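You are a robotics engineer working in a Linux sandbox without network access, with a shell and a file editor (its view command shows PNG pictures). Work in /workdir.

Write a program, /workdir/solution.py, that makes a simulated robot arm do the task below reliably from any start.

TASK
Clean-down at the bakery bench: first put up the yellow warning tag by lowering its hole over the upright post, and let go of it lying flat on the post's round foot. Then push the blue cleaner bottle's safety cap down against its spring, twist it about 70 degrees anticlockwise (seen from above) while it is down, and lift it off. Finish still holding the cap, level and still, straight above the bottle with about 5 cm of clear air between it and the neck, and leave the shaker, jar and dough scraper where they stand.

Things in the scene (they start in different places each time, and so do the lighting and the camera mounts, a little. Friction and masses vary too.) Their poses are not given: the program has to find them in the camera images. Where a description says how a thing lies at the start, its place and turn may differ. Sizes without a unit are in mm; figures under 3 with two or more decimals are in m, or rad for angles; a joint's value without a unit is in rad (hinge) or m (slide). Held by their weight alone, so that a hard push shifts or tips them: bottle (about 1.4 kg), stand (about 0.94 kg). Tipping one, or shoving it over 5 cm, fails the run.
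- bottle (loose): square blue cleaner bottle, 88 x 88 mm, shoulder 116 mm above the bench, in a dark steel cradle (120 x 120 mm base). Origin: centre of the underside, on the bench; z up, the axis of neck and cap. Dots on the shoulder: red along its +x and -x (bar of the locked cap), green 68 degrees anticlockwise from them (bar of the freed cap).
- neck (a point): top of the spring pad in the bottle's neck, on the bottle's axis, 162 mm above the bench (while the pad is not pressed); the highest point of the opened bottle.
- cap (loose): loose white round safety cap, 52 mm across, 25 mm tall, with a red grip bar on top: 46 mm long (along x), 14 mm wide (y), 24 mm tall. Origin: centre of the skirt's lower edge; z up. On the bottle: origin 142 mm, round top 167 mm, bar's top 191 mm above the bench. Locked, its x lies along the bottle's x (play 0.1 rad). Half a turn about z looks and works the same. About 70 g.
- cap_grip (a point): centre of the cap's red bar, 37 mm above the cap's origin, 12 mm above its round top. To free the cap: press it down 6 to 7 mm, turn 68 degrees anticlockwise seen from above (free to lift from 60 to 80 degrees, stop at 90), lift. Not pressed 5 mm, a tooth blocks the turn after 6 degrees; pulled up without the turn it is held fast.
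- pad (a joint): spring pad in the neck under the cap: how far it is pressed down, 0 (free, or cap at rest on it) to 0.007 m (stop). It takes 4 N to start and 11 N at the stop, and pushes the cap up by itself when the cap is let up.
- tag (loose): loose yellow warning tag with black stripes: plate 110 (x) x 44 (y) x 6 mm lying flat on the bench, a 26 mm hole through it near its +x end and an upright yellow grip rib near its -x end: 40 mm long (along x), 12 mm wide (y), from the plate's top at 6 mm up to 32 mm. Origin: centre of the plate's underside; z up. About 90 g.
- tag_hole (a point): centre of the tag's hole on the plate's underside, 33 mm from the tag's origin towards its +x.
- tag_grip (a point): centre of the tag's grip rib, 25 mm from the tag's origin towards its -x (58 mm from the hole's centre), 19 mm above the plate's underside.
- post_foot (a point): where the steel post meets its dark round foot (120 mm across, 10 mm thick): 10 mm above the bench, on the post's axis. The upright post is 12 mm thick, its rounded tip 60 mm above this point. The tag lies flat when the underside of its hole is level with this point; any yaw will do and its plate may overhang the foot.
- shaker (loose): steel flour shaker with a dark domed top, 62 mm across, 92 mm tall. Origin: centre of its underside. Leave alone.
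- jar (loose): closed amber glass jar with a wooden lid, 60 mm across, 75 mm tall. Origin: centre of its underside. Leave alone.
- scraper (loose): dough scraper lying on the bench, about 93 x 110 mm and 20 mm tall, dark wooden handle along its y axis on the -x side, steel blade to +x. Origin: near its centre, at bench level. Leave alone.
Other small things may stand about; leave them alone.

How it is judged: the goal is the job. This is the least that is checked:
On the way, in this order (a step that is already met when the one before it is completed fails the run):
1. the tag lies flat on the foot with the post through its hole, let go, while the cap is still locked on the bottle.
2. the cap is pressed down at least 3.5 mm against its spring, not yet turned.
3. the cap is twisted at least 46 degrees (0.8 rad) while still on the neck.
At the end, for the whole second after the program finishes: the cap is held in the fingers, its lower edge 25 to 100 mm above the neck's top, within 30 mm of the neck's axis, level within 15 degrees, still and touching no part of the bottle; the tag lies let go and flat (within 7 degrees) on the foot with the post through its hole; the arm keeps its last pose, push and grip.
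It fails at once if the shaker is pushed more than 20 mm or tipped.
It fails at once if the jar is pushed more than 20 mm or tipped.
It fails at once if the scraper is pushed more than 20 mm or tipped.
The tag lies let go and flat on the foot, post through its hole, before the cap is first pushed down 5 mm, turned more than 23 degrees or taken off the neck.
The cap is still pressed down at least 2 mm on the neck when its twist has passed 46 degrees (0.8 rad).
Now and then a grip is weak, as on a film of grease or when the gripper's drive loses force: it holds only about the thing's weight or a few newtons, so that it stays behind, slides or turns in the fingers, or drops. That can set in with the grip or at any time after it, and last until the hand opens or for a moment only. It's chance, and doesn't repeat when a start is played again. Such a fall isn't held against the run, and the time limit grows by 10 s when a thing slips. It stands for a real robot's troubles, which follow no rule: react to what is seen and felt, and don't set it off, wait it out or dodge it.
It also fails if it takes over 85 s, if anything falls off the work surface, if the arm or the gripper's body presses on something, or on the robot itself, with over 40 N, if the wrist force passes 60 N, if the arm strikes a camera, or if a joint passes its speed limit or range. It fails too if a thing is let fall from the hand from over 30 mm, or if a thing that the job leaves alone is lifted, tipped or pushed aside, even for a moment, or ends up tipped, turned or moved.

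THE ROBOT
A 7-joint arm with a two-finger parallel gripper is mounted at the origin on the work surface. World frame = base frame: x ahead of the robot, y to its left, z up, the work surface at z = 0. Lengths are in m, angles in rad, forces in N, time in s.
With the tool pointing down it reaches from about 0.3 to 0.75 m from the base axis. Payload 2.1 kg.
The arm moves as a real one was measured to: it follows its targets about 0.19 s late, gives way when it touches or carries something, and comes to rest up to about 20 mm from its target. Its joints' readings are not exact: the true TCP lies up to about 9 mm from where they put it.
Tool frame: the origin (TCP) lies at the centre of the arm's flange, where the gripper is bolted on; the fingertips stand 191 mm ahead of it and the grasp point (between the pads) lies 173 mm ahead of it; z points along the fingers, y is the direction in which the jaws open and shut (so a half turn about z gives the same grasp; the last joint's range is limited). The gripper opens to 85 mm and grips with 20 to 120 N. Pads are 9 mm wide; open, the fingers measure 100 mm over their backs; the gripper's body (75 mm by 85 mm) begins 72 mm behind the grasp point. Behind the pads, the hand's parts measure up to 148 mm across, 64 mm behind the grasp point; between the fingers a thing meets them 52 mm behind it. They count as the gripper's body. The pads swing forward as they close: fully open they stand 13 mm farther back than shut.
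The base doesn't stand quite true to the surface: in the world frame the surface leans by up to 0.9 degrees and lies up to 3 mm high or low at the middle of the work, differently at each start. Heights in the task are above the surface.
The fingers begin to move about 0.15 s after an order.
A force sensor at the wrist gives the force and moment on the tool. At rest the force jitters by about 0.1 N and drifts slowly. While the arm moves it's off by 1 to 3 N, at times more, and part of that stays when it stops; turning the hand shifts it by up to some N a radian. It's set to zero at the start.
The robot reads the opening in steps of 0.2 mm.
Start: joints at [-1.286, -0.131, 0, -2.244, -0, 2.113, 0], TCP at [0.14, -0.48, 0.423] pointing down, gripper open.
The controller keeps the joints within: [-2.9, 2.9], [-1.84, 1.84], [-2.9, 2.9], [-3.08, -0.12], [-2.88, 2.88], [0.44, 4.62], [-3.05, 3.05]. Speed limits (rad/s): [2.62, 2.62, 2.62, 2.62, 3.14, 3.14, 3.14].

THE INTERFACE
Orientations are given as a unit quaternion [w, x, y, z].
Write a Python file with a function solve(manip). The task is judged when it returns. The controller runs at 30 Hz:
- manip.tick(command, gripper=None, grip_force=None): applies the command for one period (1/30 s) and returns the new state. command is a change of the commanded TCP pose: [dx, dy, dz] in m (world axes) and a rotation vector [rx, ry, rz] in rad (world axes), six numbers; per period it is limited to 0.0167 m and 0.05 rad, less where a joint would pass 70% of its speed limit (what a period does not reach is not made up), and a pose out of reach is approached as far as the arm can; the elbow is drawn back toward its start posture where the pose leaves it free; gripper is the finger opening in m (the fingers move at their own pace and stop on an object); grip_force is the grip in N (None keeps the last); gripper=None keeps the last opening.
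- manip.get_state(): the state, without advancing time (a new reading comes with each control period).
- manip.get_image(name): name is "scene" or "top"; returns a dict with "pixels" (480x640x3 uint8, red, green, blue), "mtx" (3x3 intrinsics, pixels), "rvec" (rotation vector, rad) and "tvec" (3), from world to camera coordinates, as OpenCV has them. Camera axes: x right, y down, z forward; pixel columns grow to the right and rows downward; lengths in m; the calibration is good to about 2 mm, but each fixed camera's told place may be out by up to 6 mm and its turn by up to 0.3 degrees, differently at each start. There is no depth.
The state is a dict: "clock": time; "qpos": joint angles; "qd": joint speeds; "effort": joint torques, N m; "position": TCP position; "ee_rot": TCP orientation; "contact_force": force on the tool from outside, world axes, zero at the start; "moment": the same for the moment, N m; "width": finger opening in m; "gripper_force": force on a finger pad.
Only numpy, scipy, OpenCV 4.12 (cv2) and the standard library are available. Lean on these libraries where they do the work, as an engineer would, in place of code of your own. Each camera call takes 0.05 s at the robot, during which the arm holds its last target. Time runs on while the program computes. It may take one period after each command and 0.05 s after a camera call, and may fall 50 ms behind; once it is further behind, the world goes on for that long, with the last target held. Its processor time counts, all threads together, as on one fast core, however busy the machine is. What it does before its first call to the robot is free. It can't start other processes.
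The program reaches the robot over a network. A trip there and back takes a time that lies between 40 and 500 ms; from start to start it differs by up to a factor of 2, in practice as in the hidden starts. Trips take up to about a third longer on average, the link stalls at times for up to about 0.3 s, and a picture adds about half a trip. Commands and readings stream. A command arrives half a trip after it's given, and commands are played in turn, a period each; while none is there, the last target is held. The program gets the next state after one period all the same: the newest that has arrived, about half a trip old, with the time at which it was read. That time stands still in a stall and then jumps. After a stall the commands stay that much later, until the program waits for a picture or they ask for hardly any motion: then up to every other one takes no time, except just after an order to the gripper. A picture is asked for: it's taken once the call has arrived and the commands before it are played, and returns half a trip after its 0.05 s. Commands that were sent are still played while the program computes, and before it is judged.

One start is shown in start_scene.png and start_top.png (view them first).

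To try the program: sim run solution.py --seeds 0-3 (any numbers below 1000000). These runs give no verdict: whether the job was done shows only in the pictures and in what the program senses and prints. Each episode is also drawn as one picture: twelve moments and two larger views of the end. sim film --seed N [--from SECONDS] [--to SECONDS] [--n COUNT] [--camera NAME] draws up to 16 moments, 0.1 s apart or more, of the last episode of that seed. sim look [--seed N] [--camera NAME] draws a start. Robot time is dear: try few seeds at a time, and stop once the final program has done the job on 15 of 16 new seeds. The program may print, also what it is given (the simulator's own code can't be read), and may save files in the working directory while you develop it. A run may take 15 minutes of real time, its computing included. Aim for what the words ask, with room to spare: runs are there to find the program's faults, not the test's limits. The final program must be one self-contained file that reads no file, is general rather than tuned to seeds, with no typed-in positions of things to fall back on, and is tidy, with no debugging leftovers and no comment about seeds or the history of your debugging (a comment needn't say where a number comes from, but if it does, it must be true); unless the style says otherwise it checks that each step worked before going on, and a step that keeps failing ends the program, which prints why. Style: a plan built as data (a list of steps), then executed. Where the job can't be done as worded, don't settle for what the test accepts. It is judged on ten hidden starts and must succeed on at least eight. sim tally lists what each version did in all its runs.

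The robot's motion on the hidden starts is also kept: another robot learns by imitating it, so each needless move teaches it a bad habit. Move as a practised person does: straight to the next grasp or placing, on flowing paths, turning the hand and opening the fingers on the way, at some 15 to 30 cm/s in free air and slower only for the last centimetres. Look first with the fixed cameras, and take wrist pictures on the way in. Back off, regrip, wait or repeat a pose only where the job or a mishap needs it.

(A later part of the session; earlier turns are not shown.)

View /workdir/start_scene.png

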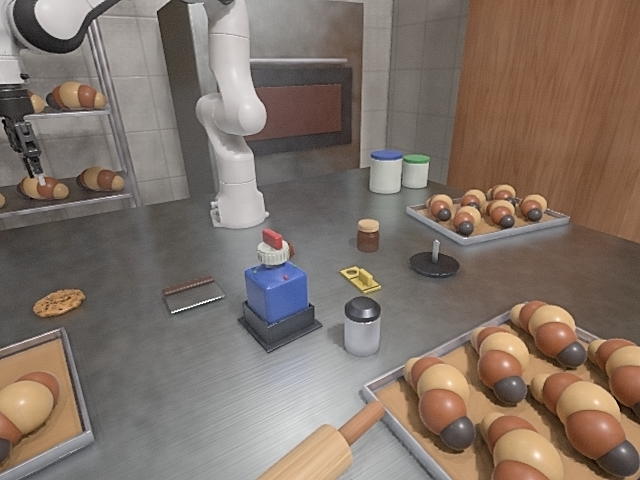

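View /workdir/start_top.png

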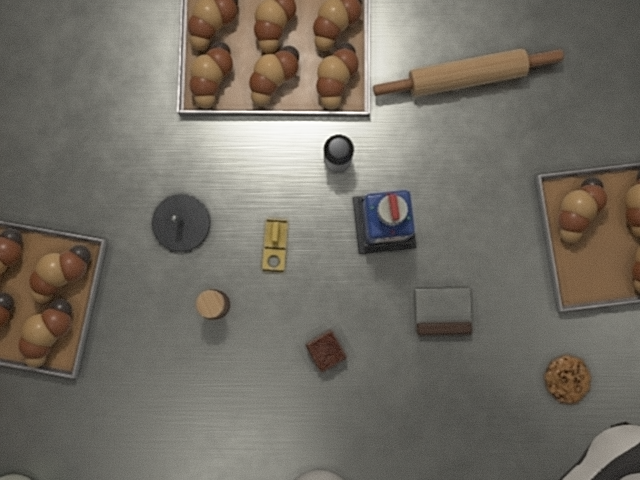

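View /workdir/pics/film_50_27.png

```bash
cd /workdir; sed -n '1,480p' solution.py
```

```bash
cd /workdir; sed -n '481,$p' solution.py
```

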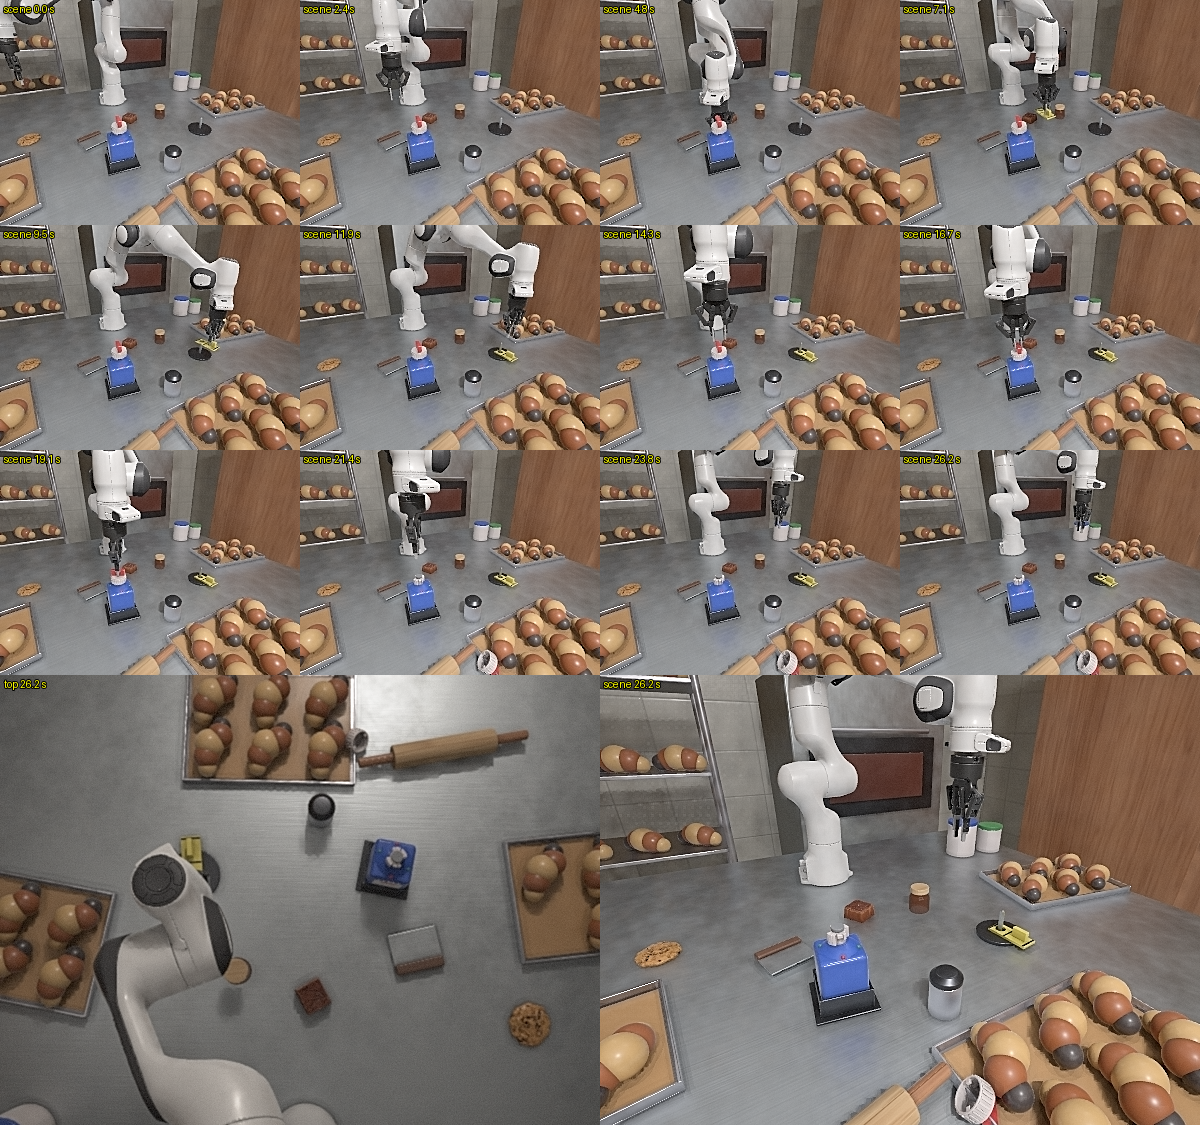

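```text
"""Bakery clean-down: put the warning tag on its post, then take the safety cap off the bottle.

View   finds shapes in one picture by matching drawings of them.
World  is a Kalman filter over the things' places and the errors of cameras, joints and bench.
Arm    follows fingertip poses, making up for the arm's sag and joint friction.
Job    holds the steps; PLAN lists them, and solve() works through the list.

A "goal" is (x, y, z, yaw) of the point between the fingertips, with the hand pointing down.
"""
from collections import Counter, deque, namedtuple
from contextlib import suppress
from functools import lru_cache
from itertools import product

import cv2
import numpy as np
from scipy.interpolate import BPoly
from scipy.optimize import approx_fprime, minimize_scalar

cv2.setNumThreads(1)

DT = 1 / 30
UP = np.array([0.0, 0.0, 1.0])

# The things, in m.
PLATE_TOP, RIB_TOP, RIB_WIDTH, HOLE_X = 0.006, 0.032, 0.012, 0.033
TAG_GRIP_X = -0.019  # on the rib, towards the tag's centre of mass
FOOT_RADIUS, FOOT_TOP, POST_TOP = 0.060, 0.010, 0.070
SHOULDER, NECK_TOP, CAP_SEAT = 0.116, 0.162, 0.142
CAP_TOP, BAR_TOP, BAR_WIDTH = 0.025, 0.049, 0.014  # heights above the cap's lower edge
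CAP_TRAVEL = 0.007
BYSTANDER_TOP = 0.095

# How the job is done.
OPENING = 0.030
GRIP_FORCE, WEAK_GRIP = 60.0, 18.0
HOVER = 0.014  # clear air before a final approach
TRAVEL_SPEED, APPROACH_SPEED, TOUCH_SPEED = 0.28, 0.10, 0.025
TURN_SPEED, CORNER_ACCELERATION = 1.1, 1.0
TOUCH_FORCE, PRESS_FORCE, PULL_LIMIT, BUMP_FORCE = 2.5, 17.0, 4.5, 9.0
TWIST, TWIST_SLACK = np.radians(69.5), np.radians(5)
AIR_GAP = 0.050
MAX_TRIES = 4

# The arm: modified Denavit-Hartenberg rows (a, d, alpha) and its behaviour in free air.
LINKS = [(0, 0.333, 0), (0, 0, -np.pi / 2), (0, 0.316, np.pi / 2), (0.0825, 0, np.pi / 2),
         (-0.0825, 0.384, -np.pi / 2), (0, 0, np.pi / 2), (0.088, 0.107, np.pi / 2)]
START_JOINTS = np.array([-1.286, -0.131, 0, -2.244, 0, 2.113, 0])
JOINT_OFFSETS = np.array([-1.7, 3.1, 4.3, -5.9, 8.6, -4.3, 0.0]) / 1000  # true less read
FINGER_LENGTH, PAD_MIDDLE = 0.191, 0.012  # flange to fingertips; fingertips to where they pinch
JOINT_STIFFNESS = np.diag([40.0, 30, 50, 25, 35, 25, 10])
TOOL_STIFFNESS = np.diag([400.0, 400, 400, 15, 15, 15])
JOINT_DAMPING = np.diag([4.0, 6, 5, 5, 3, 2, 1])
TOOL_DAMPING = np.diag([37.0, 37, 37, 2, 2, 2])
LUMPED_MASSES, ROTOR_INERTIA = {3: 5.0, 5: 3.5, 6: 2.3}, 0.12  # kg at elbow, wrist and flange
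SMOOTHING = 12.0  # rad/s, of the goal's filter
SAG_TORQUE = np.array([-0.41, -1.80, 0.58, 1.28, -0.12, -0.05, 0.03])
FRICTION_TORQUE = np.array([0.88, 1.15, 0.82, 0.98, 0.81, 0.70, 0.51])
WRIST_ROOM = 2.3  # how far the hand is turned at most from pointing away from the base
ELBOW_RETURN = 0.024  # per period
TRIM_LIMIT = np.array([0.012] * 3 + [0.03] * 3)
# The dark round cover on the wrist, in the flange's frame with the last joint at zero.
COVER_CENTRE, COVER_TILT, COVER_RADIUS = np.array([-0.0004, 0.0011, -0.1769]), -0.16, 0.0336


class Mishap(Exception):
    """A step did not do what it should."""


# ---------------------------------------------------------------- geometry

def wrap(angle, period=2 * np.pi):
    return (angle + period / 2) % period - period / 2


def frame(position=(0, 0, 0), yaw=0.0, pitch=0.0):
    cy, sy, cp, sp = np.cos(yaw), np.sin(yaw), np.cos(pitch), np.sin(pitch)
    return np.array([[cy * cp, -sy, cy * sp, position[0]], [sy * cp, cy, sy * sp, position[1]],
                     [-sp, 0, cp, position[2]], [0, 0, 0, 1]])


def apply(pose, points):
    return np.asarray(points) @ pose[:3, :3].T + pose[:3, 3]


def yaw_of(pose):
    return np.arctan2(pose[1, 0], pose[0, 0])


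def box(length, width, low, high, x=0.0, y=0.0):
    return np.array([(x + i * length / 2, y + j * width / 2, z)
                     for i in (-1, 1) for j in (-1, 1) for z in (low, high)])


def ring(radius, z, x=0.0, count=24):
    angle = np.linspace(0, 2 * np.pi, count, endpoint=False)
    return np.c_[x + radius * np.cos(angle), radius * np.sin(angle), np.full(count, z)]


def joint_frames(joints):
    pose, poses = np.eye(4), []
    for (a, d, alpha), angle in zip(LINKS, joints):
        ca, sa, c, s = np.cos(alpha), np.sin(alpha), np.cos(angle), np.sin(angle)
        pose = pose @ np.array([[c, -s, 0, a], [s * ca, c * ca, -sa, -d * sa],
                                [s * sa, c * sa, ca, d * ca], [0, 0, 0, 1]])
        poses.append(pose)
    return np.array(poses)


FLANGE_TO_HAND = frame((0, 0, FINGER_LENGTH)) @ np.diag([1.0, -1, -1, 1])


def hand_pose(joints):
    """Frame between the fingertips, its z axis pointing back up the hand."""
    return joint_frames(joints)[-1] @ FLANGE_TO_HAND


def about_pads(angle):
    """The turn, in the hand's frame, of a thing that pivots between the pads."""
    return frame(PAD_MIDDLE * UP, pitch=angle) @ frame(-PAD_MIDDLE * UP)


def cover_pose(joints):
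    return joint_frames(np.r_[joints[:6], 0])[-1] @ frame(COVER_CENTRE, pitch=COVER_TILT)


def jacobian(frames, point):
    axes = frames[:, :3, 2]
    return np.vstack([np.cross(axes, point - frames[:, :3, 3]).T, axes.T])


def twist(rates):
    """(x, y, z, yaw) as a six-vector."""
    return np.r_[rates[:3], 0, 0, rates[3]]


def pose_error(wanted, actual):
    turn = cv2.Rodrigues(wanted[:3, :3] @ actual[:3, :3].T)[0].ravel()
    return np.r_[wanted[:3, 3] - actual[:3, 3], turn]


# ---------------------------------------------------------------- seeing

# parts: convex solids painted in order, each with 1 where it has the colour and 0 where not.
Shape = namedtuple("Shape", "colour parts centre")
Match = namedtuple("Match", "quality pixel")

TAG = Shape("yellow", [(box(0.110, 0.044, 0, PLATE_TOP), 1), (ring(0.012, 0.003, HOLE_X), 0),
                       (box(0.040, RIB_WIDTH, PLATE_TOP, RIB_TOP, -0.025), 1)], (0, 0, 0.005))
CAP = Shape("red", [(box(0.046, BAR_WIDTH, CAP_TOP, BAR_TOP), 1)], (0, 0, 0.037))
FOOT = Shape("dark", [(np.vstack([ring(FOOT_RADIUS, z, count=144) for z in (0, FOOT_TOP)]), 1)],
             (0, 0, FOOT_TOP))
COVER = Shape("dark", [(ring(COVER_RADIUS, 0, count=144), 1)], (0, 0, 0))


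def with_fingers(shape, width, hand, eye):
    """The shape as gripped by its last part; the hand's pose and the eye are in its own frame."""
    fingers = [apply(hand, box(0.009, 0.006, 0, 0.04, y=side * (width / 2 + 0.003))) for side in (-1, 1)]
    near, far = sorted(fingers, key=lambda finger: np.linalg.norm(finger[0] - eye))
    return shape._replace(parts=[*shape.parts[:-1], (far, 0), shape.parts[-1], (near, 0)])


def project(camera, error, points):
    """Pixels of world points; error is the camera's shift and turn from its told place."""
    rotation, offset, matrix = camera
    local = (np.asarray(points) - error[:3]) @ rotation.T + offset
    image = (local + np.cross(error[3:], local)) @ matrix.T
    return image[..., :2] / image[..., 2:]


def parabola_peak(before, top, after):
    return 0.5 * (before - after) / np.minimum(before - 2 * top + after, -1e-9)


class View:
    """One picture, with its camera."""

    def __init__(self, name, picture, error):
        self.name, self.error = name, error
        self.camera = (cv2.Rodrigues(np.asarray(picture["rvec"], float))[0],
                       np.ravel(picture["tvec"]), np.asarray(picture["mtx"]))
        self.eye = error[:3] - self.camera[0].T @ self.camera[1]
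        pixels = picture["pixels"].astype(np.float32)
        bench = pixels[200::8, 100:540:8].reshape(-1, 3) + 1
        self.rgb = pixels / np.median(bench / bench.mean(1, keepdims=True), axis=0)
        self.score = lru_cache(maxsize=None)(self._score)

    def _score(self, colour):
        """How much each pixel has the colour."""
        r, g, b = cv2.split(self.rgb)
        if colour == "dark":
            return -(r + g + b) / 3
        if colour == "yellow":
            chroma = np.minimum(r, g) - b - abs(r - g)
        else:
            chroma = r - np.maximum(g, b) - 1.5 * abs(g - b)
        brightness = cv2.GaussianBlur(np.maximum(np.maximum(r, g), b), (0, 0), 1.2)
        score = np.maximum(chroma / (brightness + 25), 0)
        score[::2, ::2] += 0.01  # normalised correlation is undefined on a perfectly flat patch
        return score

    def project(self, points):
        return project(self.camera, self.error, points)

    def at_height(self, pixel, z):
        rotation, _, matrix = self.camera
        ray = np.linalg.solve(matrix, np.r_[pixel, 1])
        ray = rotation.T @ (ray - np.cross(self.error[3:], ray))
        return self.eye + ray * (z - self.eye[2]) / ray[2]

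    def match(self, shape, pose, reach):
        """Where, within reach pixels, a drawing of the shape at this pose fits best."""
        fine, margin = 4, 6
        outlines = [self.project(apply(pose, points)) for points, _ in shape.parts]
        corners = np.vstack(outlines)
        low = np.floor(corners.min(0)) - margin
        size = (np.ceil(corners.max(0)) + margin - low).astype(int)
        drawing = np.zeros(size[::-1] * fine, np.float32)
        for outline, (_, value) in zip(outlines, shape.parts):
            polygon = np.round(((outline - low + 0.5) * fine - 0.5) * 16).astype(np.int32)
            cv2.fillConvexPoly(drawing, cv2.convexHull(polygon), value, shift=4)
        drawing = cv2.resize(drawing, size, interpolation=cv2.INTER_AREA)
        drawing = cv2.GaussianBlur(drawing, (0, 0), 1.2)
        window = cv2.getRectSubPix(self.score(shape.colour), size + 2 * reach, low + (size - 1) / 2)
        fit = cv2.matchTemplate(window, drawing, cv2.TM_CCOEFF_NORMED)
        inner = fit[1:-1, 1:-1]
        row, column = np.add(np.unravel_index(inner.argmax(), inner.shape), 1)
        within = np.clip([parabola_peak(*fit[row, column - 1:column + 2]),
                          parabola_peak(*fit[row - 1:row + 2, column])], -1, 1)
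        shift = np.array([column, row]) - reach + within
        return Match(float(fit[row, column]), self.project(apply(pose, shape.centre)) + shift)

    def match_turning(self, shape, pose_at, angles, reach):
        """The best match over evenly spaced angles, refined between them: (angle, match)."""
        def misfit(angle):
            return -self.match(shape, pose_at(angle), reach).quality

        angle = min(angles, key=misfit)
        for span in np.array([0.6, 0.25]) * (angles[1] - angles[0]):
            near = angle + np.linspace(-span, span, 5)
            curve = np.poly1d(np.polyfit(near, [misfit(a) for a in near], 2))
            angle = minimize_scalar(curve, bounds=(near[0], near[-1]), method="bounded").x
        return angle, self.match(shape, pose_at(angle), reach)

    def match_held(self, shape, width, hand, in_hand, reach):
        """Match a gripped shape that may have turned about the pads: (that angle, match)."""
        eye = apply(np.linalg.inv(hand @ in_hand), self.eye)
        gripped = with_fingers(shape, width, np.linalg.inv(in_hand), eye)
        angle, match = self.match_turning(gripped, lambda angle: hand @ about_pads(angle) @ in_hand,
                                          np.radians(np.arange(-45, 46, 15)), reach)
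        straight = self.match(gripped, hand @ in_hand, reach)
        return (angle, match) if match.quality > straight.quality + 0.02 else (0.0, straight)

    def match_rim(self, shape, pose, near=None):
        """Fit a dark disc's rim within 3 pixels; quality is the share of it that shows as an edge."""
        drawn = self.project(apply(pose, shape.centre))
        near = drawn if near is None else near
        points = self.project(apply(pose, shape.parts[0][0])) - drawn
        outward = ring(1, 0, count=48)[:, :2]
        rim = points[(outward @ points.T).argmax(1)]
        steps = np.arange(-3, 3.1, 0.2)
        centres = near + np.stack(np.meshgrid(steps, steps), -1).reshape(-1, 2)
        shade = np.log(10 - cv2.GaussianBlur(self.score("dark"), (0, 0), 0.7))
        outer, inner = (cv2.remap(shade, (centres[:, None] + rim + side * outward).astype(np.float32),
                                  None, cv2.INTER_LINEAR) for side in (0.7, -0.7))
        best = np.tanh((outer - inner) / 0.4).sum(1).argmax()
        return Match(np.mean(outer[best] - inner[best] > 0.05), centres[best])

    def search(self, shape, height, period):
        """Look all over the bench for an upright shape whose origin is at this height."""
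        score = cv2.GaussianBlur(self.score(shape.colour), (0, 0), 5)
        peaks = np.argwhere((score == cv2.dilate(score, np.ones((41, 41)))) & (score > 0.08))
        lift = shape.centre[2]
        for row, column in sorted(peaks, key=lambda peak: -score[tuple(peak)])[:6]:
            place = self.at_height((column, row), height + lift) - lift * UP
            if not (0.25 < np.hypot(*place[:2]) < 0.8 and place[0] > 0.2):
                continue
            yaw, match = self.match_turning(shape, lambda angle: frame(place, angle),
                                            np.arange(0, period, np.pi / 10), reach=24)
            if match.quality > 0.85:
                return match, frame(self.at_height(match.pixel, height + lift) - lift * UP, yaw)
        return None, None


class World:
    """Kalman filter over everything that is not known exactly. Methods take a trial state x."""

    SPREAD = {"top": [0.003] * 3 + [0.0025] * 3, "scene": [0.003] * 3 + [0.0025] * 3,
              "joints": [0.002] * 7, "bench": [0.002, 0.008, 0.008],
              "tag": [0.05] * 2, "post": [0.05] * 2, "cap": [0.05] * 2, "loose cap": [0.05] * 2,
              "slip": [0.001, 0.0005, 0.006]}  # of the tag in the fingers
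    BENCH_MIDDLE = np.array([0.5, 0.0])

    def __init__(self):
        ends = np.cumsum([len(spread) for spread in self.SPREAD.values()])
        self.part = {name: slice(end - len(spread), end)
                     for (name, spread), end in zip(self.SPREAD.items(), ends)}
        self.x = np.zeros(ends[-1])
        self.x[self.part["joints"]] = JOINT_OFFSETS
        self.covariance = np.diag(np.concatenate(list(self.SPREAD.values())) ** 2)

    def get(self, name, x=None):
        return (self.x if x is None else x)[self.part[name]]

    def restart(self, name, value, spread=None):
        """Forget what was known about one part."""
        part = self.part[name]
        self.x[part] = value
        self.covariance[part, :] = self.covariance[:, part] = 0
        self.covariance[part, part] = np.diag(np.square(spread or self.SPREAD[name]))

    def bench_height(self, xy, x=None):
        bench = self.get("bench", x)
        return bench[0] + bench[1:] @ (xy - self.BENCH_MIDDLE)

    def point(self, name, height, x=None):
        """The point on a thing's upright axis at this height above the bench."""
        xy = self.get(name, x)
        return np.r_[xy - height * self.get("bench", x)[1:], self.bench_height(xy, x) + height]

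    def hand(self, joints, x=None):
        return hand_pose(joints + self.get("joints", x))

    def observe(self, predict, measured, noise):
        """Take in a measurement unless it is implausible; says whether it was taken."""
        surprise = np.atleast_1d(measured - predict(self.x))
        slope = np.atleast_2d(approx_fprime(self.x, predict, 1e-6))
        spread = slope @ self.covariance @ slope.T + noise ** 2 * np.eye(len(surprise))
        if surprise @ np.linalg.solve(spread, surprise) > 4.0 ** 2:
            return False
        gain = self.covariance @ slope.T @ np.linalg.inv(spread)
        self.x = self.x + gain @ surprise
        self.covariance = self.covariance - gain @ spread @ gain.T
        return True

    def sight(self, view, point_at, pixel, noise):
        return self.observe(lambda x: project(view.camera, self.get(view.name, x), point_at(x)),
                            pixel, noise)


# ---------------------------------------------------------------- paths

def outline(length, width, z, x=0.0):
    """Points all over a level rectangle."""
    return np.array([(x + i * length / 2, j * width / 2, z)
                     for i in np.linspace(-1, 1, 5) for j in np.linspace(-1, 1, 5)])


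HAND_POINTS = np.vstack([outline(0.012, 0.045, 0.0), outline(0.030, 0.075, 0.035),
                         outline(0.040, 0.130, 0.070), outline(0.085, 0.085, 0.090)])
HAND_AND_TAG_POINTS = np.vstack([HAND_POINTS,
                                 outline(0.110, 0.044, -PLATE_TOP, -TAG_GRIP_X)])

HAND_AND_CAP_POINTS = np.vstack([HAND_POINTS, outline(0.052, 0.052, -CAP_TOP)])


class HeightMap:
    """How high things stand on the bench, with a margin all round."""

    CELL, CORNER, CELLS, MARGIN = 0.004, np.array([0.0, -0.64]), (225, 320), 0.012

    def __init__(self, view, tag, post, bottle):
        self.xy = np.moveaxis(np.indices(self.CELLS), 0, -1) * self.CELL + self.CORNER
        shade = np.log(cv2.GaussianBlur(view.rgb, (0, 0), 1.2) + 15)
        slope = cv2.magnitude(cv2.Sobel(shade, -1, 1, 0), cv2.Sobel(shade, -1, 0, 1)) / 8
        edges = (cv2.max(slope[..., 0], slope[..., 2]) > 0.055).astype(np.uint8)
        known = [apply(tag, box(0.130, 0.064, 0, RIB_TOP)), post + ring(FOOT_RADIUS + 0.01, 0),
                 apply(bottle, np.vstack([box(0.14, 0.14, 0, SHOULDER), ring(0.035, CAP_SEAT + BAR_TOP)]))]
        for points in known:
            cv2.fillConvexPoly(edges, cv2.convexHull(view.project(points).astype(np.int32)), 0)
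        pixels = view.project(np.dstack([self.xy, np.full(self.CELLS, 0.04)])).astype(np.float32)
        clutter = cv2.remap(edges, pixels, None, cv2.INTER_NEAREST)
        distance = cv2.distanceTransform(1 - clutter, cv2.DIST_L2, 3) * self.CELL
        self.height = np.where(distance < self.MARGIN, BYSTANDER_TOP, -1.0)
        self.add(post, 0.006, POST_TOP)
        self.add(bottle[:3, 3], 0.085, 0.05)
        self.add(bottle[:3, 3], 0.062, SHOULDER)
        self.add(bottle[:3, 3], 0.026, CAP_SEAT + BAR_TOP)

    def add(self, place, radius, top):
        covered = np.linalg.norm(self.xy - place[:2], axis=-1) < radius + self.MARGIN
        self.height[covered] = np.maximum(self.height[covered], top)

    def too_close(self, goals, body, ignore=None):
        """For each goal, which points of the body come too close to something."""
        points = np.array([apply(frame(goal, goal[3]), body) for goal in goals])
        cells = np.round((points[..., :2] - self.CORNER) / self.CELL).astype(int)
        cells = np.clip(cells, 0, np.subtract(self.CELLS, 1))
        height = self.height[cells[..., 0], cells[..., 1]]
        return (points[..., 2] < height + 0.010) & (height != ignore)

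    def arc(self, start, end, body, rise):
        """The lowest clear arc that arrives from above; with rise, it also leaves straight up."""
        tops = max(start[2] + rise, end[2] + 0.02) + np.arange(0, 0.16, 0.02)
        best = None
        for top, squareness in product(tops, (2, 4)):
            over_start, over_end = np.r_[start[:2], top, start[3]], np.r_[end[:2], top, end[3]]
            if rise:
                handles = [over_start] * squareness + [over_end] * squareness
            else:
                handles = [over_end] * (squareness - 1) + [(over_end + end) / 2]
            path = BPoly(np.array([start, *handles, end])[:, None], [0, 1])(np.linspace(0, 1, 60))
            # Straight up or down beside a neighbour is harmless; sideways near it is not.
            sideways = np.linalg.norm(np.gradient(path[:, :2], axis=0), axis=1)
            intrusion = (sideways @ self.too_close(path, body)).max()
            if intrusion < 0.006:
                return path
            if best is None or intrusion + 0.02 * top < best[0]:
                best = (intrusion + 0.02 * top, path)
        return best[1]


def progress(cruise_time, ramp_time):
    """From 0 to 1, a value per period: even speed with smooth start and stop."""
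    ramp = np.hanning(round(ramp_time / DT) + 2)[1:-1]
    speed = np.convolve(np.ones(max(round(cruise_time / DT), 1)), ramp)
    return np.cumsum(speed) / speed.sum()


# ---------------------------------------------------------------- moving

def no_watch():
    pass


class Arm:
    """Follows goals given in the coordinates of the arm's own joint readings."""

    def __init__(self, manip):
        self.manip = manip
        self.sent = joint_frames(START_JOINTS)[-1]
        self.state = {"clock": None}
        self._read(manip.get_state())
        self.start_rotation = self.hand[:3, :3]
        self.goal = np.r_[self.hand[:3, 3], yaw_of(self.hand)]
        self.smooth, self.velocity = self.goal.copy(), np.zeros(4)  # the goal, filtered
        self.under_way = deque([(self.smooth, self.velocity)], maxlen=5)  # not yet in the readings
        self.sliding = np.zeros(7)  # the way each joint's friction is being made up for, -1 to 1
        self.trim = np.zeros(6)
        self.push = 0.0  # N, downwards
        self.opening = None  # order for the fingers, sent with the next period
        self.recent_forces = deque([np.zeros(3)], maxlen=8)
        self.free_air = []
        self.sensor_bias, self.force_zero, self.force_known = np.zeros(3), np.zeros(3), False

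    def _read(self, state):
        self.fresh = state["clock"] != self.state["clock"]
        self.state, self.joints, self.width = state, np.asarray(state["qpos"]), state["width"]
        self.frames = joint_frames(self.joints)
        self.hand = self.frames[-1] @ FLANGE_TO_HAND
        self.position = self.hand[:3, 3]
        self.jacobian = jacobian(self.frames, self.position)
        self.speed = np.linalg.norm(self.jacobian[:3] @ state["qd"])

    def _catch_up(self):
        self.velocity = np.zeros(4)
        self.under_way.extend([(self.smooth, self.velocity)] * self.under_way.maxlen)

    def picture(self, name):
        picture = self.manip.get_image(name)
        self._read(self.manip.get_state())
        self._catch_up()
        return picture

    def set_trip_time(self, seconds):
        self.under_way = deque(self.under_way, maxlen=int(np.clip(round(seconds / DT) + 3, 4, 18)))

    def _force(self, count):
        turned = (self.hand[:3, :3] - self.start_rotation) @ self.sensor_bias
        return np.mean(list(self.recent_forces)[-count:], axis=0) - turned

    @property
    def force(self):
        return self._force(3) - self.force_zero

    def zero_force(self):
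        """Call at rest in free air. Also learns the offset that turns with the hand."""
        turns, forces = (np.concatenate(part) for part in zip(*self.free_air))
        self.sensor_bias = np.linalg.solve(turns.T @ turns + np.eye(3), turns.T @ forces)
        self.force_zero, self.force_known = self._force(5), True
```

```text

    def _lead(self, velocity, acceleration, error):
        """How far the target must lie from where the hand should be, for the arm to move so."""
        inverse = np.linalg.pinv(self.jacobian)
        elbow = (np.eye(7) - inverse @ self.jacobian)[:, 2] * -self.joints[2] * ELBOW_RETURN
        rates = inverse @ twist(velocity)
        self.sliding = np.clip(self.sliding + (rates * DT + elbow + inverse @ error * 0.1) / 0.0015, -1, 1)
        flange = jacobian(self.frames, self.frames[-1, :3, 3])
        inertia = ROTOR_INERTIA * np.eye(7)
        for link, mass in LUMPED_MASSES.items():
            lever = jacobian(self.frames, self.frames[link, :3, 3])[:3] * (np.arange(7) <= link)
            inertia += mass * lever.T @ lever
        torque = (SAG_TORQUE + 0.9 * FRICTION_TORQUE * self.sliding - self.push * self.jacobian[2]
                  + (JOINT_DAMPING + flange.T @ TOOL_DAMPING @ flange) @ rates
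                  + inertia @ inverse @ twist(acceleration))
        return self.jacobian @ np.linalg.solve(JOINT_STIFFNESS + flange.T @ TOOL_STIFFNESS @ flange, torque)

    def _error(self):
        """The tracking error that is not merely a matter of being early or late."""
        expected, velocity = self.under_way[0]
        error = pose_error(frame(expected, expected[3]), self.hand)
        motion = twist(velocity)
        for part, slow in ((slice(0, 3), 0.005), (slice(3, 6), 0.05)):
            error[part] -= motion[part] * (motion[part] @ error[part]) / (motion[part] @ motion[part] + slow ** 2)
        return error * np.exp(-(np.linalg.norm(velocity[:3]) / 0.1) ** 2)

    def tick(self, goal, in_contact=False):
        """One period towards the goal."""
        self.goal = np.array(goal)
        acceleration = SMOOTHING ** 2 * (self.goal - self.smooth) - 2 * SMOOTHING * self.velocity
        self.velocity = self.velocity + acceleration * DT
        self.smooth = self.smooth + self.velocity * DT
        self.under_way.append((self.smooth, self.velocity))
        error = self._error() * self.fresh
        if in_contact:
            error[:5] = 0
        self.trim = np.clip(self.trim + 1.5 * DT * error, -TRIM_LIMIT, TRIM_LIMIT)
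        lead = self._lead(self.velocity, acceleration, error) + self.trim

        target = frame(self.smooth[:3] + lead[:3], self.smooth[3])
        target[:3, :3] = cv2.Rodrigues(lead[3:])[0] @ target[:3, :3]
        command = pose_error(target @ np.linalg.inv(FLANGE_TO_HAND), self.sent)
        command[:3] /= max(1, np.linalg.norm(command[:3]) / 0.016)
        command[3:] /= max(1, np.linalg.norm(command[3:]) / 0.048)
        self.sent[:3, 3] += command[:3]
        self.sent[:3, :3] = cv2.Rodrigues(command[3:])[0] @ self.sent[:3, :3]

        order, self.opening = self.opening, None
        self._read(self.manip.tick(command, gripper=order,
                                   grip_force=None if order is None else GRIP_FORCE))
        self.recent_forces.append(np.asarray(self.state["contact_force"]))

    def follow(self, path, speed, watch=no_watch):
        """Flow along a path of goals in free air and come to rest at its end."""
        steps = np.diff(path, axis=0)
        bends = np.diff(steps, axis=0, prepend=steps[:1])
        durations = np.max([np.linalg.norm(steps[:, :3], axis=1) / speed, abs(steps[:, 3]) / TURN_SPEED,
                            np.sqrt(np.linalg.norm(bends[:, :3], axis=1) / CORNER_ACCELERATION)], axis=0)
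        times = np.r_[0, np.cumsum(durations + 1e-6)]
        for share in progress(times[-1], 0.8):
            self.tick([np.interp(share * times[-1], times, column) for column in path.T])
            watch()
            clear_of_start = np.linalg.norm(self.position - path[0, :3]) > 0.01
            if clear_of_start and self.force_known and np.linalg.norm(self.force) > BUMP_FORCE:
                self.goal = np.r_[self.position, self.goal[3]]
                raise Mishap("the hand bumped into something")
            if clear_of_start:
                self.free_air.append((self.hand[:3, :3] - self.start_rotation, self.recent_forces[-1]))
        self.settle()

    def settle(self):
        for _ in range(25):
            if self.fresh and self.speed < 0.012 and np.linalg.norm(self.smooth - self.goal) < 0.002:
                break
            self.tick(self.goal)

    def halt(self):
        """Brake, and wait until the readings show the hand at rest."""
        self.goal = self.smooth + self.velocity / SMOOTHING
        for periods in range(40):
            self.ease()
            if periods > self.under_way.maxlen + 3 and self.fresh and self.speed < 0.012:
                break

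    def rise_to(self, z):
        """Stop pushing and go straight up, if not yet that high."""
        self.push = 0.0
        if z > self.goal[2]:
            self.follow(np.array([self.goal, np.r_[self.goal[:2], z, self.goal[3]]]), 0.15)
        self.settle()

    def give_way(self, threshold):
        """The sideways step that eases a sideways force."""
        force = self.force[:2]
        size = np.linalg.norm(force)
        return force / (size + 1e-9) * np.clip(size - threshold, 0, 4) * 0.004 * DT

    def lower(self, end, gate, watch=no_watch):
        """Go down until something is touched; returns how far above the expected end that was.

        The hand is lined up before it comes within the height gate of the end.
        """
        end, speed, waited = np.array(end), 0.0, 0.0
        while self.goal[2] > end[2] - 0.03:
            left = self.goal[2] - end[2]
            wanted = np.clip(10 * (left - 0.003), TOUCH_SPEED, APPROACH_SPEED)
            if left > gate - 0.008:
                wanted = min(wanted, 0.06)
                astray = np.linalg.norm(self.position[:2] - end[:2]) > 0.003
                if astray and left < gate + 0.006 and waited < 1.5:
                    wanted, waited = 0.0, waited + DT
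            speed += 0.4 * (wanted - speed)
            end[:2] += self.give_way(1.5)
            goal = self.goal + 0.4 * (end - self.goal)
            goal[2] = self.goal[2] - speed * DT
            self.tick(goal)
            watch()
            if self.force[2] > TOUCH_FORCE + 20 * self.speed:
                self.rest()
                return self.position[2] - end[2]
        raise Mishap("nothing was felt on the way down")

    def rest(self):
        """Stop pushing or pulling: take the present height as the goal."""
        self.goal = np.r_[self.goal[:2], self.position[2], self.goal[3]]
        self.smooth = self.goal.copy()
        self._catch_up()
        self.sliding *= 0.3

    def ease(self, rise=0.0, turn=0.0):
        """One period while touching something: go along with its sideways forces."""
        self.tick(self.goal + np.r_[self.give_way(0.8), rise, turn], in_contact=True)

    def move_fingers(self, opening):
        """Move the fingers where the hand is, and wait until they have arrived or stopped."""
        self.opening = opening
        before, widths = self.width, deque([self.width], maxlen=4)
        for _ in range(45):
            self.ease()
            if self.fresh:
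                widths.append(self.width)
            stopped = abs(self.width - before) > 0.004 and np.ptp(widths) < 0.0005
            if stopped or abs(self.width - opening) < 0.004:
                return

    def holds(self):
        """Is something between the closed fingers?"""
        return 0.004 < self.width < OPENING - 0.004

    def holds_firmly(self, width):
        """Does something of this width sit square in the fingers, well squeezed?"""
        return width - 0.005 < self.width < width and self.state["gripper_force"] > WEAK_GRIP


# ---------------------------------------------------------------- the job

class Job:
    """The steps, which raise Mishap if their result is wrong, and the remedies for that."""

    def __init__(self, manip):
        self.arm, self.world = Arm(manip), World()
        self.map = None
        self.tag_yaw, self.tag_height = 0.0, 0.0  # height of its underside above the bench
        self.tag_up = False  # seen lying on the foot with the post through its hole
        self.tag_grip = None  # joint readings when the fingers closed on it
        self.droop = 0.0  # how far it has turned in the fingers since
        self.misses = 0  # of the post, with the present grip
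        self.cap_yaw, self.cap_height = 0.0, CAP_SEAT  # height of its lower edge above the bench
        self.cap_seated = True  # or loose: perched on the neck, or fallen
        self.cap_askew = False  # in the fingers
        self.free_yaw = 0.0  # at which it comes off
        self.seat = None  # where the fingertips are when they rest on the seated cap

    # -- helpers

    def look(self, name):
        return View(name, self.arm.picture(name), self.world.get(name).copy())

    def goal(self, position, yaw):
        """A true place and turn of the fingertips, as the joint readings would put it."""
        error = pose_error(self.world.hand(self.arm.joints), self.arm.hand)
        return np.r_[position - error[:3], yaw - error[5]]

    def travel(self, end, body=HAND_POINTS, rise=0.04, watch=no_watch):
        self.arm.follow(self.map.arc(self.arm.goal, end, body, rise), TRAVEL_SPEED, watch)

    def grip_yaw(self, yaw, place, turn_to_come=0.0):
        """Of the two ways round to grip, the nearer that leaves the last joint room."""
        outward = np.arctan2(place[1], place[0])
        choices = [outward + wrap(yaw + half - outward) for half in (0, np.pi)]
        return min(choices, key=lambda choice: abs(choice - self.arm.goal[3])
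                   + 10 * (max(abs(choice - outward), abs(choice + turn_to_come - outward)) > WRIST_ROOM))

    def sight_wrist(self):
        """Correct the hand's place by the wrist cover in the top picture, which is returned."""
        view, joints = self.look("top"), self.arm.joints
        pose = cover_pose(joints + self.world.get("joints"))
        match = view.match_rim(COVER, pose, view.match(COVER, pose, reach=18).pixel)
        if match.quality > 0.7:
            self.world.sight(view, lambda x: cover_pose(joints + self.world.get("joints", x))[:3, 3],
                             match.pixel, 0.5)
        self.arm.zero_force()
        return view

    def sight_thing(self, view, name, shape, height, match):
        self.world.sight(view, lambda x: self.world.point(name, height + shape.centre[2], x),
                         match.pixel, 0.4 if view.name == "top" else 0.7)

    def find(self, view, name, shape, height, period):
        """Search for a thing and note its place; returns its pose, or None."""
        match, pose = view.search(shape, height, period)
        if pose is not None:
            self.world.restart(name, pose[:2, 3])
            self.sight_thing(view, name, shape, height, match)
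        return pose

    def watch_grip(self):
        if not self.arm.holds():
            raise Mishap("it slipped out of the fingers")

    def close_on(self, width):
        """Close the fingers, and once more if the grip is weak or crooked."""
        self.arm.move_fingers(0.0)
        if self.arm.holds() and not self.arm.holds_firmly(width):
            self.arm.move_fingers(OPENING)
            self.arm.move_fingers(0.0)
        if not self.arm.holds_firmly(width):
            raise Mishap(f"no firm grip (opening {self.arm.width * 1000:.1f} mm)")

    def set_down(self, depth, body):
        """Put what is held, reaching depth below the fingertips, where the tag was picked up."""
        picked_at = hand_pose(self.tag_grip)
        end = np.r_[picked_at[:3, 3] + (depth - PLATE_TOP) * UP, yaw_of(picked_at)]
        with suppress(Mishap):  # if it slips on the way, the search that follows finds it
            self.travel(end + (0, 0, 0.05, 0), body, rise=0.01, watch=self.watch_grip)
            self.arm.lower(end, gate=0.04, watch=self.watch_grip)

    def look_from_aside(self):
        """Swing the arm out of the top camera's way and take its picture."""
        here = self.arm.goal
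        bearing = np.arctan2(here[1], here[0])
        swing = -0.8 if bearing > -0.1 else 0.7
        self.travel(np.r_[apply(frame(yaw=bearing + swing), (0.5, 0, 0.24)), here[3] + swing / 2])
        return self.look("top")

    def tag_pose(self, x=None):
        return frame(self.world.point("tag", self.tag_height, x), self.tag_yaw)

    def tag_goal(self, height):
        place = apply(self.tag_pose(), (TAG_GRIP_X, 0, height))
        return self.goal(place, self.grip_yaw(self.tag_yaw, place))

    def tag_in_hand(self, x=None):
        """The fingers centre the rib, but keep where along it they took hold."""
        lying = np.linalg.solve(self.world.hand(self.tag_grip, x), self.tag_pose(x))
        place = np.array([lying[0, 3], 0, -PLATE_TOP - 0.001]) + self.world.get("slip", x)
        return about_pads(self.droop) @ frame(place, 0 if lying[0, 0] > 0 else np.pi)

    def hand_and_tag(self):
        return HAND_AND_TAG_POINTS * (np.sign(self.tag_in_hand()[0, 0]), 1, 1)

    def goal_over_post(self, yaw, height):
        """The goal with this yaw that puts the held tag's hole on the post's axis at this height."""
        error = self.world.hand(self.arm.joints) @ np.linalg.inv(self.arm.hand)
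        hole = error[:3, :3] @ apply(frame(yaw=yaw) @ self.tag_in_hand(), (HOLE_X, 0, 0))
        place = self.world.point("post", POST_TOP) + (height - POST_TOP) * UP - hole
        return np.r_[self.goal(place, yaw)[:3], yaw]

    def sees_tag_up(self, view):
        """Does the tag lie level on the foot with its hole round the post?"""
        post = self.world.point("post", FOOT_TOP)

        def pose_at(yaw):
            return frame(post, yaw) @ frame((-HOLE_X, 0, 0))

        yaw, match = view.match_turning(TAG, pose_at, np.arange(0, 2 * np.pi, np.pi / 10), reach=8)
        expected = apply(pose_at(yaw), TAG.centre)
        miss = np.linalg.norm(view.at_height(match.pixel, expected[2]) - expected)
        return match.quality > 0.85 and miss < 0.011

    def twist_left(self):
        if not self.cap_seated:
            return 0.0
        return wrap(self.free_yaw - self.cap_yaw - np.pi / 4, np.pi) + np.pi / 4

    def cap_goal(self, height):
        place = self.world.point("cap" if self.cap_seated else "loose cap", self.cap_height + height)
        return self.goal(place, self.grip_yaw(self.cap_yaw, place, self.twist_left()))

    def sees_cap_seated(self, view):
        """Does the cap sit on the neck, turned as it was left?"""
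        pose = frame(self.world.point("cap", CAP_SEAT), self.cap_yaw)
        match = view.match(CAP, pose, reach=8)
        return match.quality > 0.85 and np.linalg.norm(match.pixel - view.project(apply(pose, CAP.centre))) < 1.5

    def locate_cap(self, top, scene):
        """Find the bar from above, and its height by following that sight line in the scene view."""
        match, cap = top.search(CAP, CAP_SEAT / 2, np.pi)
        if cap is None:
            raise Mishap("the cap is nowhere to be seen standing upright")
        self.cap_yaw = yaw_of(cap)
        line = np.array([top.at_height(match.pixel, z + CAP.centre[2]) for z in np.arange(0, 0.175, 0.001)])
        seen = max((scene.match(CAP, frame(bar - CAP.centre, self.cap_yaw), reach=3) for bar in line[::5]),
                   key=lambda found: found.quality)
        bar = line[np.linalg.norm(scene.project(line) - seen.pixel, axis=1).argmin() if seen.quality > 0.7 else 0]
        height = bar[2] - CAP.centre[2] - self.world.bench_height(bar[:2])
        if height < SHOULDER / 2 and np.linalg.norm(bar[:2] - self.world.get("cap")) < 0.085:
            raise Mishap("the cap lies too close to the bottle")
        self.cap_seated = np.linalg.norm(bar - self.world.point("cap", CAP_SEAT + CAP.centre[2])) < 0.005
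        self.cap_height = CAP_SEAT if self.cap_seated else height
        self.world.restart("loose cap", bar[:2] + (height + CAP.centre[2]) * self.world.get("bench")[1:])

    def keep_pressed(self, turn=0.0):
        arm = self.arm
        arm.push = np.clip(arm.push + 1.2 * DT * (PRESS_FORCE - arm.force[2]), 12, 24)
        arm.ease(turn=turn)

    def draw_off_neck(self, z):
        """Let the spring up and lift straight to this height, feeling for a catch or a fading grip."""
        arm, speed, weak_for = self.arm, 0.0, 0.0
        while z - arm.goal[2] > 0.0005:
            lifted = arm.position[2] - self.seat[2]
            wanted = TOUCH_SPEED if lifted < 0.002 else 0.15
            speed += 0.25 * (min(wanted, 6 * (z - arm.goal[2])) - speed)
            arm.push = max(arm.push - 45 * DT, 0)
            arm.ease(rise=speed * DT)
            self.watch_grip()
            weak_for = 0.0 if arm.holds_firmly(BAR_WIDTH) else weak_for + DT * arm.fresh
            if weak_for > 0.15 and self.cap_seated and lifted < NECK_TOP - CAP_SEAT:
                raise Mishap("the grip has gone weak")
            if arm.force[2] < -PULL_LIMIT and lifted < NECK_TOP - CAP_SEAT:
                arm.rest()
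                self.free_yaw += np.radians(7)  # so that the next try turns it further
                raise Mishap("the cap is held fast")

    def cap_slide(self):
        """How far the held cap has slid down the fingers, by the scene camera."""
        view = self.look("scene")
        hand, in_hand = self.world.hand(self.arm.joints), frame(-CAP_TOP * UP)
        tilt, match = view.match_held(CAP, BAR_WIDTH, hand, in_hand, reach=14)
        self.watch_grip()
        seen = match.quality > 0.7
        self.cap_askew = abs(tilt) > np.radians(8) if seen else not self.cap_seated
        if self.cap_askew:
            raise Mishap("the cap hangs askew")
        bar = apply(hand @ about_pads(tilt) @ in_hand, CAP.centre)
        drawn, lower = view.project([bar, bar - 0.01 * UP])
        return 0.01 * (match.pixel - drawn)[1] / (lower - drawn)[1] if seen else 0.0

    # -- steps

    def survey(self):
        started = self.arm.state["clock"]
        top, scene = self.look("top"), self.look("scene")
        self.arm.set_trip_time(((self.arm.state["clock"] - started) / 2 - 0.05) / 1.5)
        tag = self.find(top, "tag", TAG, 0, 2 * np.pi)
        cap = self.find(top, "cap", CAP, CAP_SEAT, np.pi)
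        disc = top.match(FOOT, frame((*World.BENCH_MIDDLE, 0)), reach=210)
        for name, seen in (("tag", tag is not None), ("cap", cap is not None),
                           ("post's foot", disc.quality > 0.75)):
            if not seen:
                raise Mishap(f"the {name} is not to be seen")
        self.tag_yaw, self.cap_yaw = yaw_of(tag), yaw_of(cap)
        self.free_yaw = self.cap_yaw + TWIST
        post = top.at_height(disc.pixel, FOOT_TOP) - FOOT_TOP * UP
        self.world.restart("post", post[:2])
        self.sight_thing(top, "post", FOOT, 0, top.match_rim(FOOT, frame(post), disc.pixel))
        self.map = HeightMap(top, tag, post, frame(cap[:3, 3] - CAP_SEAT * UP, self.cap_yaw))

        for name, shape, height, yaw in (("cap", CAP, CAP_SEAT, self.cap_yaw),
                                         ("tag", TAG, 0, self.tag_yaw), ("post", FOOT, 0, 0)):
            scene.error = self.world.get("scene").copy()
            pose = frame(self.world.point(name, height), yaw)
            match = scene.match_rim(shape, pose) if shape is FOOT else scene.match(shape, pose, 12)
            if match.quality > 0.9:
                self.sight_thing(scene, name, shape, height, match)

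    def reach_tag(self):
        self.arm.opening = OPENING
        self.travel(self.tag_goal(RIB_TOP + HOVER), rise=0.0 if self.arm.goal[2] > 0.15 else 0.01)
        self.sight_wrist()

    def grip_tag(self):
        arm, world = self.arm, self.world
        if arm.lower(self.tag_goal(PLATE_TOP), gate=RIB_TOP - PLATE_TOP) > 0.015:
            raise Mishap("the fingers came down on the rib")
        if self.tag_grip is None:
            touch = arm.joints
            world.observe(lambda x: world.hand(touch, x)[2, 3] - world.point("tag", PLATE_TOP, x)[2],
                          0.0, 0.001)
        self.tag_grip, self.droop, self.misses = arm.joints, 0.0, 0
        self.close_on(RIB_WIDTH)
        self.tag_grip = arm.joints
        world.restart("slip", 0)

    def carry_tag(self):
        body, present = self.hand_and_tag(), self.arm.goal[3]
        outward = np.arctan2(*self.world.get("post")[::-1])

        def awkwardness(yaw):
            way_down = [self.goal_over_post(yaw, height) for height in (FOOT_TOP, POST_TOP)]
            return (self.map.too_close(way_down, body, ignore=POST_TOP).sum()
                    + 4 * abs(yaw - present) + 100 * (abs(yaw - outward) > WRIST_ROOM))

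        yaw = min(present + np.radians(np.arange(-75, 76, 15)), key=awkwardness)
        self.travel(self.goal_over_post(yaw, POST_TOP + HOVER), body, rise=0.09, watch=self.watch_grip)

    def sight_held_tag(self):
        """See how the tag hangs in the fingers, and where that is beside the post."""
        self.sight_wrist()
        view, joints, world = self.look("scene"), self.arm.joints, self.world
        self.watch_grip()
        self.droop = 0.0
        droop, match = view.match_held(TAG, RIB_WIDTH, world.hand(joints), self.tag_in_hand(), reach=14)
        if match.quality < 0.8:
            return  # hidden from this camera: the touch on the way down has to tell
        if abs(droop) > np.radians(20):
            raise Mishap("the tag hangs askew")
        self.droop = droop
        for spread in (None, [0.006, 0.001, 0.010]):
            world.restart("slip", 0, spread)
            if world.sight(view, lambda x: apply(world.hand(joints, x) @ self.tag_in_hand(x), TAG.centre),
                           match.pixel, 0.7):
                break

    def thread_tag(self):
        arm = self.arm
        end = self.goal_over_post(arm.goal[3], FOOT_TOP)
        arm.rise_to(end[2] + POST_TOP - FOOT_TOP + 0.003)
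        if arm.lower(end, gate=POST_TOP - FOOT_TOP, watch=self.watch_grip) > 0.022:
            raise Mishap("the tag caught on the post")

    def release_tag(self):
        self.arm.move_fingers(OPENING)
        if self.arm.holds():
            raise Mishap("the fingers did not open")

    def reach_cap(self):
        self.arm.opening = OPENING
        end = self.cap_goal(BAR_TOP + HOVER)
        self.travel(end, rise=0.07 if self.arm.goal[2] < 0.1 else 0.001)
        top = self.sight_wrist()
        self.tag_up = self.tag_up or self.sees_tag_up(top) or self.sees_tag_up(self.look("scene"))
        if not self.tag_up:
            raise Mishap("the tag is not on the post")

    def grip_cap(self):
        end = self.cap_goal(CAP_TOP)
        if self.arm.lower(end, gate=BAR_TOP - CAP_TOP) > 0.018:
            raise Mishap("the fingers came down on the bar")
        if self.seat is None:
            self.seat = np.r_[end[:2], max(self.arm.position[2], end[2])]
        if self.cap_seated:
            self.close_on(BAR_WIDTH)
        else:  # perched on the neck it may only come square once it is lifted
            self.arm.move_fingers(0.0)
            self.watch_grip()

    def press_cap(self):
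        arm = self.arm
        if abs(self.twist_left()) < TWIST_SLACK:
            return
        more, down = PRESS_FORCE - arm.push, arm.goal[2] - self.seat[2] + CAP_TRAVEL
        for step in np.diff(progress(0.3, 0.4), prepend=0):
            arm.push += step * more
            arm.ease(rise=-step * down)
        for _ in range(45):
            self.keep_pressed()
            if arm.force[2] > PRESS_FORCE - 3 and self.seat[2] - arm.position[2] > 0.004:
                return
        raise Mishap("the cap does not go down")

    def twist_cap(self):
        arm = self.arm
        turn = self.twist_left()
        if abs(turn) < TWIST_SLACK:
            return
        wanted = arm.goal[3] + turn
        for step in np.diff(progress(abs(turn) / TURN_SPEED, 0.5), prepend=0):
            self.keep_pressed(step * turn)
            self.cap_yaw += step * turn
            if arm.width > BAR_WIDTH + 0.001:
                raise Mishap("the bar turns in the fingers")
        for _ in range(30):
            self.keep_pressed()
            if abs(wrap(wanted - yaw_of(arm.hand))) < np.radians(2):
                break
        else:
            raise Mishap("the cap does not turn")
        if not arm.holds_firmly(BAR_WIDTH):
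            raise Mishap("the grip has gone weak")

    def lift_cap(self):
        arm = self.arm
        if self.cap_seated:
            self.seat[:2] = arm.position[:2]
        top = self.seat + (NECK_TOP + AIR_GAP - CAP_SEAT) * UP
        if self.cap_height > SHOULDER:
            self.draw_off_neck(top[2])
        if np.linalg.norm(arm.goal[:3] - top) > 0.01:
            yaw = self.grip_yaw(self.free_yaw, top)
            self.travel(np.r_[top, yaw], HAND_AND_CAP_POINTS, rise=0.02, watch=self.watch_grip)
            self.cap_yaw = self.free_yaw
        arm.settle()

    def check_cap(self):
        """The cap must sit firm and level; if it has slid a little, make up the height."""
        arm = self.arm
        slide = self.cap_slide()
        if slide > 0.016 or not arm.holds_firmly(BAR_WIDTH):
            raise Mishap("the cap is not held firmly")
        if slide > 0.006:
            arm.rise_to(arm.goal[2] + slide)
            if self.cap_slide() > slide + 0.003:
                raise Mishap("the cap keeps sliding")

    # -- remedies: each returns the step to go on with

    def survey_again(self):
        return Job.survey

    def back_off_post(self):
        if self.misses or not self.arm.holds():
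            return self.find_tag_again()
        self.misses += 1
        self.arm.rise_to(self.goal_over_post(self.arm.goal[3], POST_TOP + HOVER)[2])
        return Job.sight_held_tag

    def find_tag_again(self):
        """Put the tag back if it is still held, then see where it lies."""
        arm = self.arm
        arm.halt()
        if arm.holds() and np.linalg.norm(arm.position - hand_pose(self.tag_grip)[:3, 3]) > 0.015:
            arm.rise_to(self.goal_over_post(arm.goal[3], POST_TOP + HOVER)[2])
            self.set_down(PLATE_TOP, self.hand_and_tag())
        arm.move_fingers(OPENING)
        arm.rise_to(POST_TOP + 0.03)
        lay_at = self.world.get("tag").copy()
        for look in (lambda: self.look("scene"), self.look_from_aside):
            view = look()
            self.tag_up = self.sees_tag_up(view)
            if self.tag_up:
                return Job.reach_cap
            tag = self.find(view, "tag", TAG, 0, 2 * np.pi)
            if tag is None:
                continue
            stayed = np.linalg.norm(tag[:2, 3] - lay_at) < 0.005
            from_post = np.linalg.norm(apply(tag, (TAG_GRIP_X, 0, 0))[:2] - self.world.get("post"))
            # Near the foot it may lie raised, which the slanting scene view takes for distance.
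            if view.name == "top" or stayed or from_post > 2 * FOOT_RADIUS:
                self.tag_yaw, self.tag_height = yaw_of(tag), FOOT_TOP * (from_post < FOOT_RADIUS)
                return Job.reach_tag
        raise Mishap("the tag is nowhere to be seen lying rib up")

    def regrip_cap(self):
        """Put the cap down if it is still held, and take hold of it afresh."""
        arm = self.arm
        arm.halt()
        if self.cap_askew:  # it would not go back on the neck, but rights itself on the bench
            self.set_down(CAP_TOP, HAND_AND_CAP_POINTS)
            self.cap_askew, self.cap_seated, self.cap_height = False, False, 0.0
        with suppress(Mishap):  # if this goes wrong too, the search below finds it
            if arm.holds() and arm.position[2] > self.seat[2] + 0.005:
                arm.push = 0.0
                arm.lower(np.r_[self.seat, arm.goal[3]], gate=0.04, watch=self.watch_grip)
            if arm.holds() and self.cap_seated and arm.position[2] < self.seat[2] + 0.005:
                arm.move_fingers(OPENING)
                self.close_on(BAR_WIDTH)
                return Job.press_cap
        arm.move_fingers(OPENING)
        arm.rise_to(self.cap_goal(BAR_TOP + HOVER)[2])
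        if self.sees_cap_seated(self.look("scene")):
            was_seated, self.cap_seated, self.cap_height = self.cap_seated, True, CAP_SEAT
            return Job.grip_cap if was_seated else Job.reach_cap
        self.locate_cap(self.look_from_aside(), self.look("scene"))
        return Job.reach_cap


Step = namedtuple("Step", "action remedy")

PLAN = [
    Step(Job.survey, Job.survey_again),
    Step(Job.reach_tag, Job.find_tag_again),
    Step(Job.grip_tag, Job.find_tag_again),
    Step(Job.carry_tag, Job.find_tag_again),
    Step(Job.sight_held_tag, Job.find_tag_again),
    Step(Job.thread_tag, Job.back_off_post),
    Step(Job.release_tag, Job.find_tag_again),
    Step(Job.reach_cap, Job.find_tag_again),
    Step(Job.grip_cap, Job.regrip_cap),
    Step(Job.press_cap, Job.regrip_cap),
    Step(Job.twist_cap, Job.regrip_cap),
    Step(Job.lift_cap, Job.regrip_cap),
    Step(Job.check_cap, Job.regrip_cap),
]


def solve(manip):
    job, failures = Job(manip), Counter()
    order = [step.action for step in PLAN]
    index = 0
    while index < len(PLAN):
        step = PLAN[index]
        try:
            step.action(job)
            index += 1
        except Mishap as mishap:
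            failures[step] += 1
            print(f"{job.arm.state['clock']:.1f} s, {step.action.__name__}: {mishap}")
            try:
                if failures[step] == MAX_TRIES:
                    raise Mishap(f"{step.action.__name__} failed {MAX_TRIES} times")
                index = order.index(step.remedy(job))
            except Mishap as reason:
                print(f"Giving up: {reason}")
                return
    print("Done: the tag is up and the cap is held above the bottle.")
```

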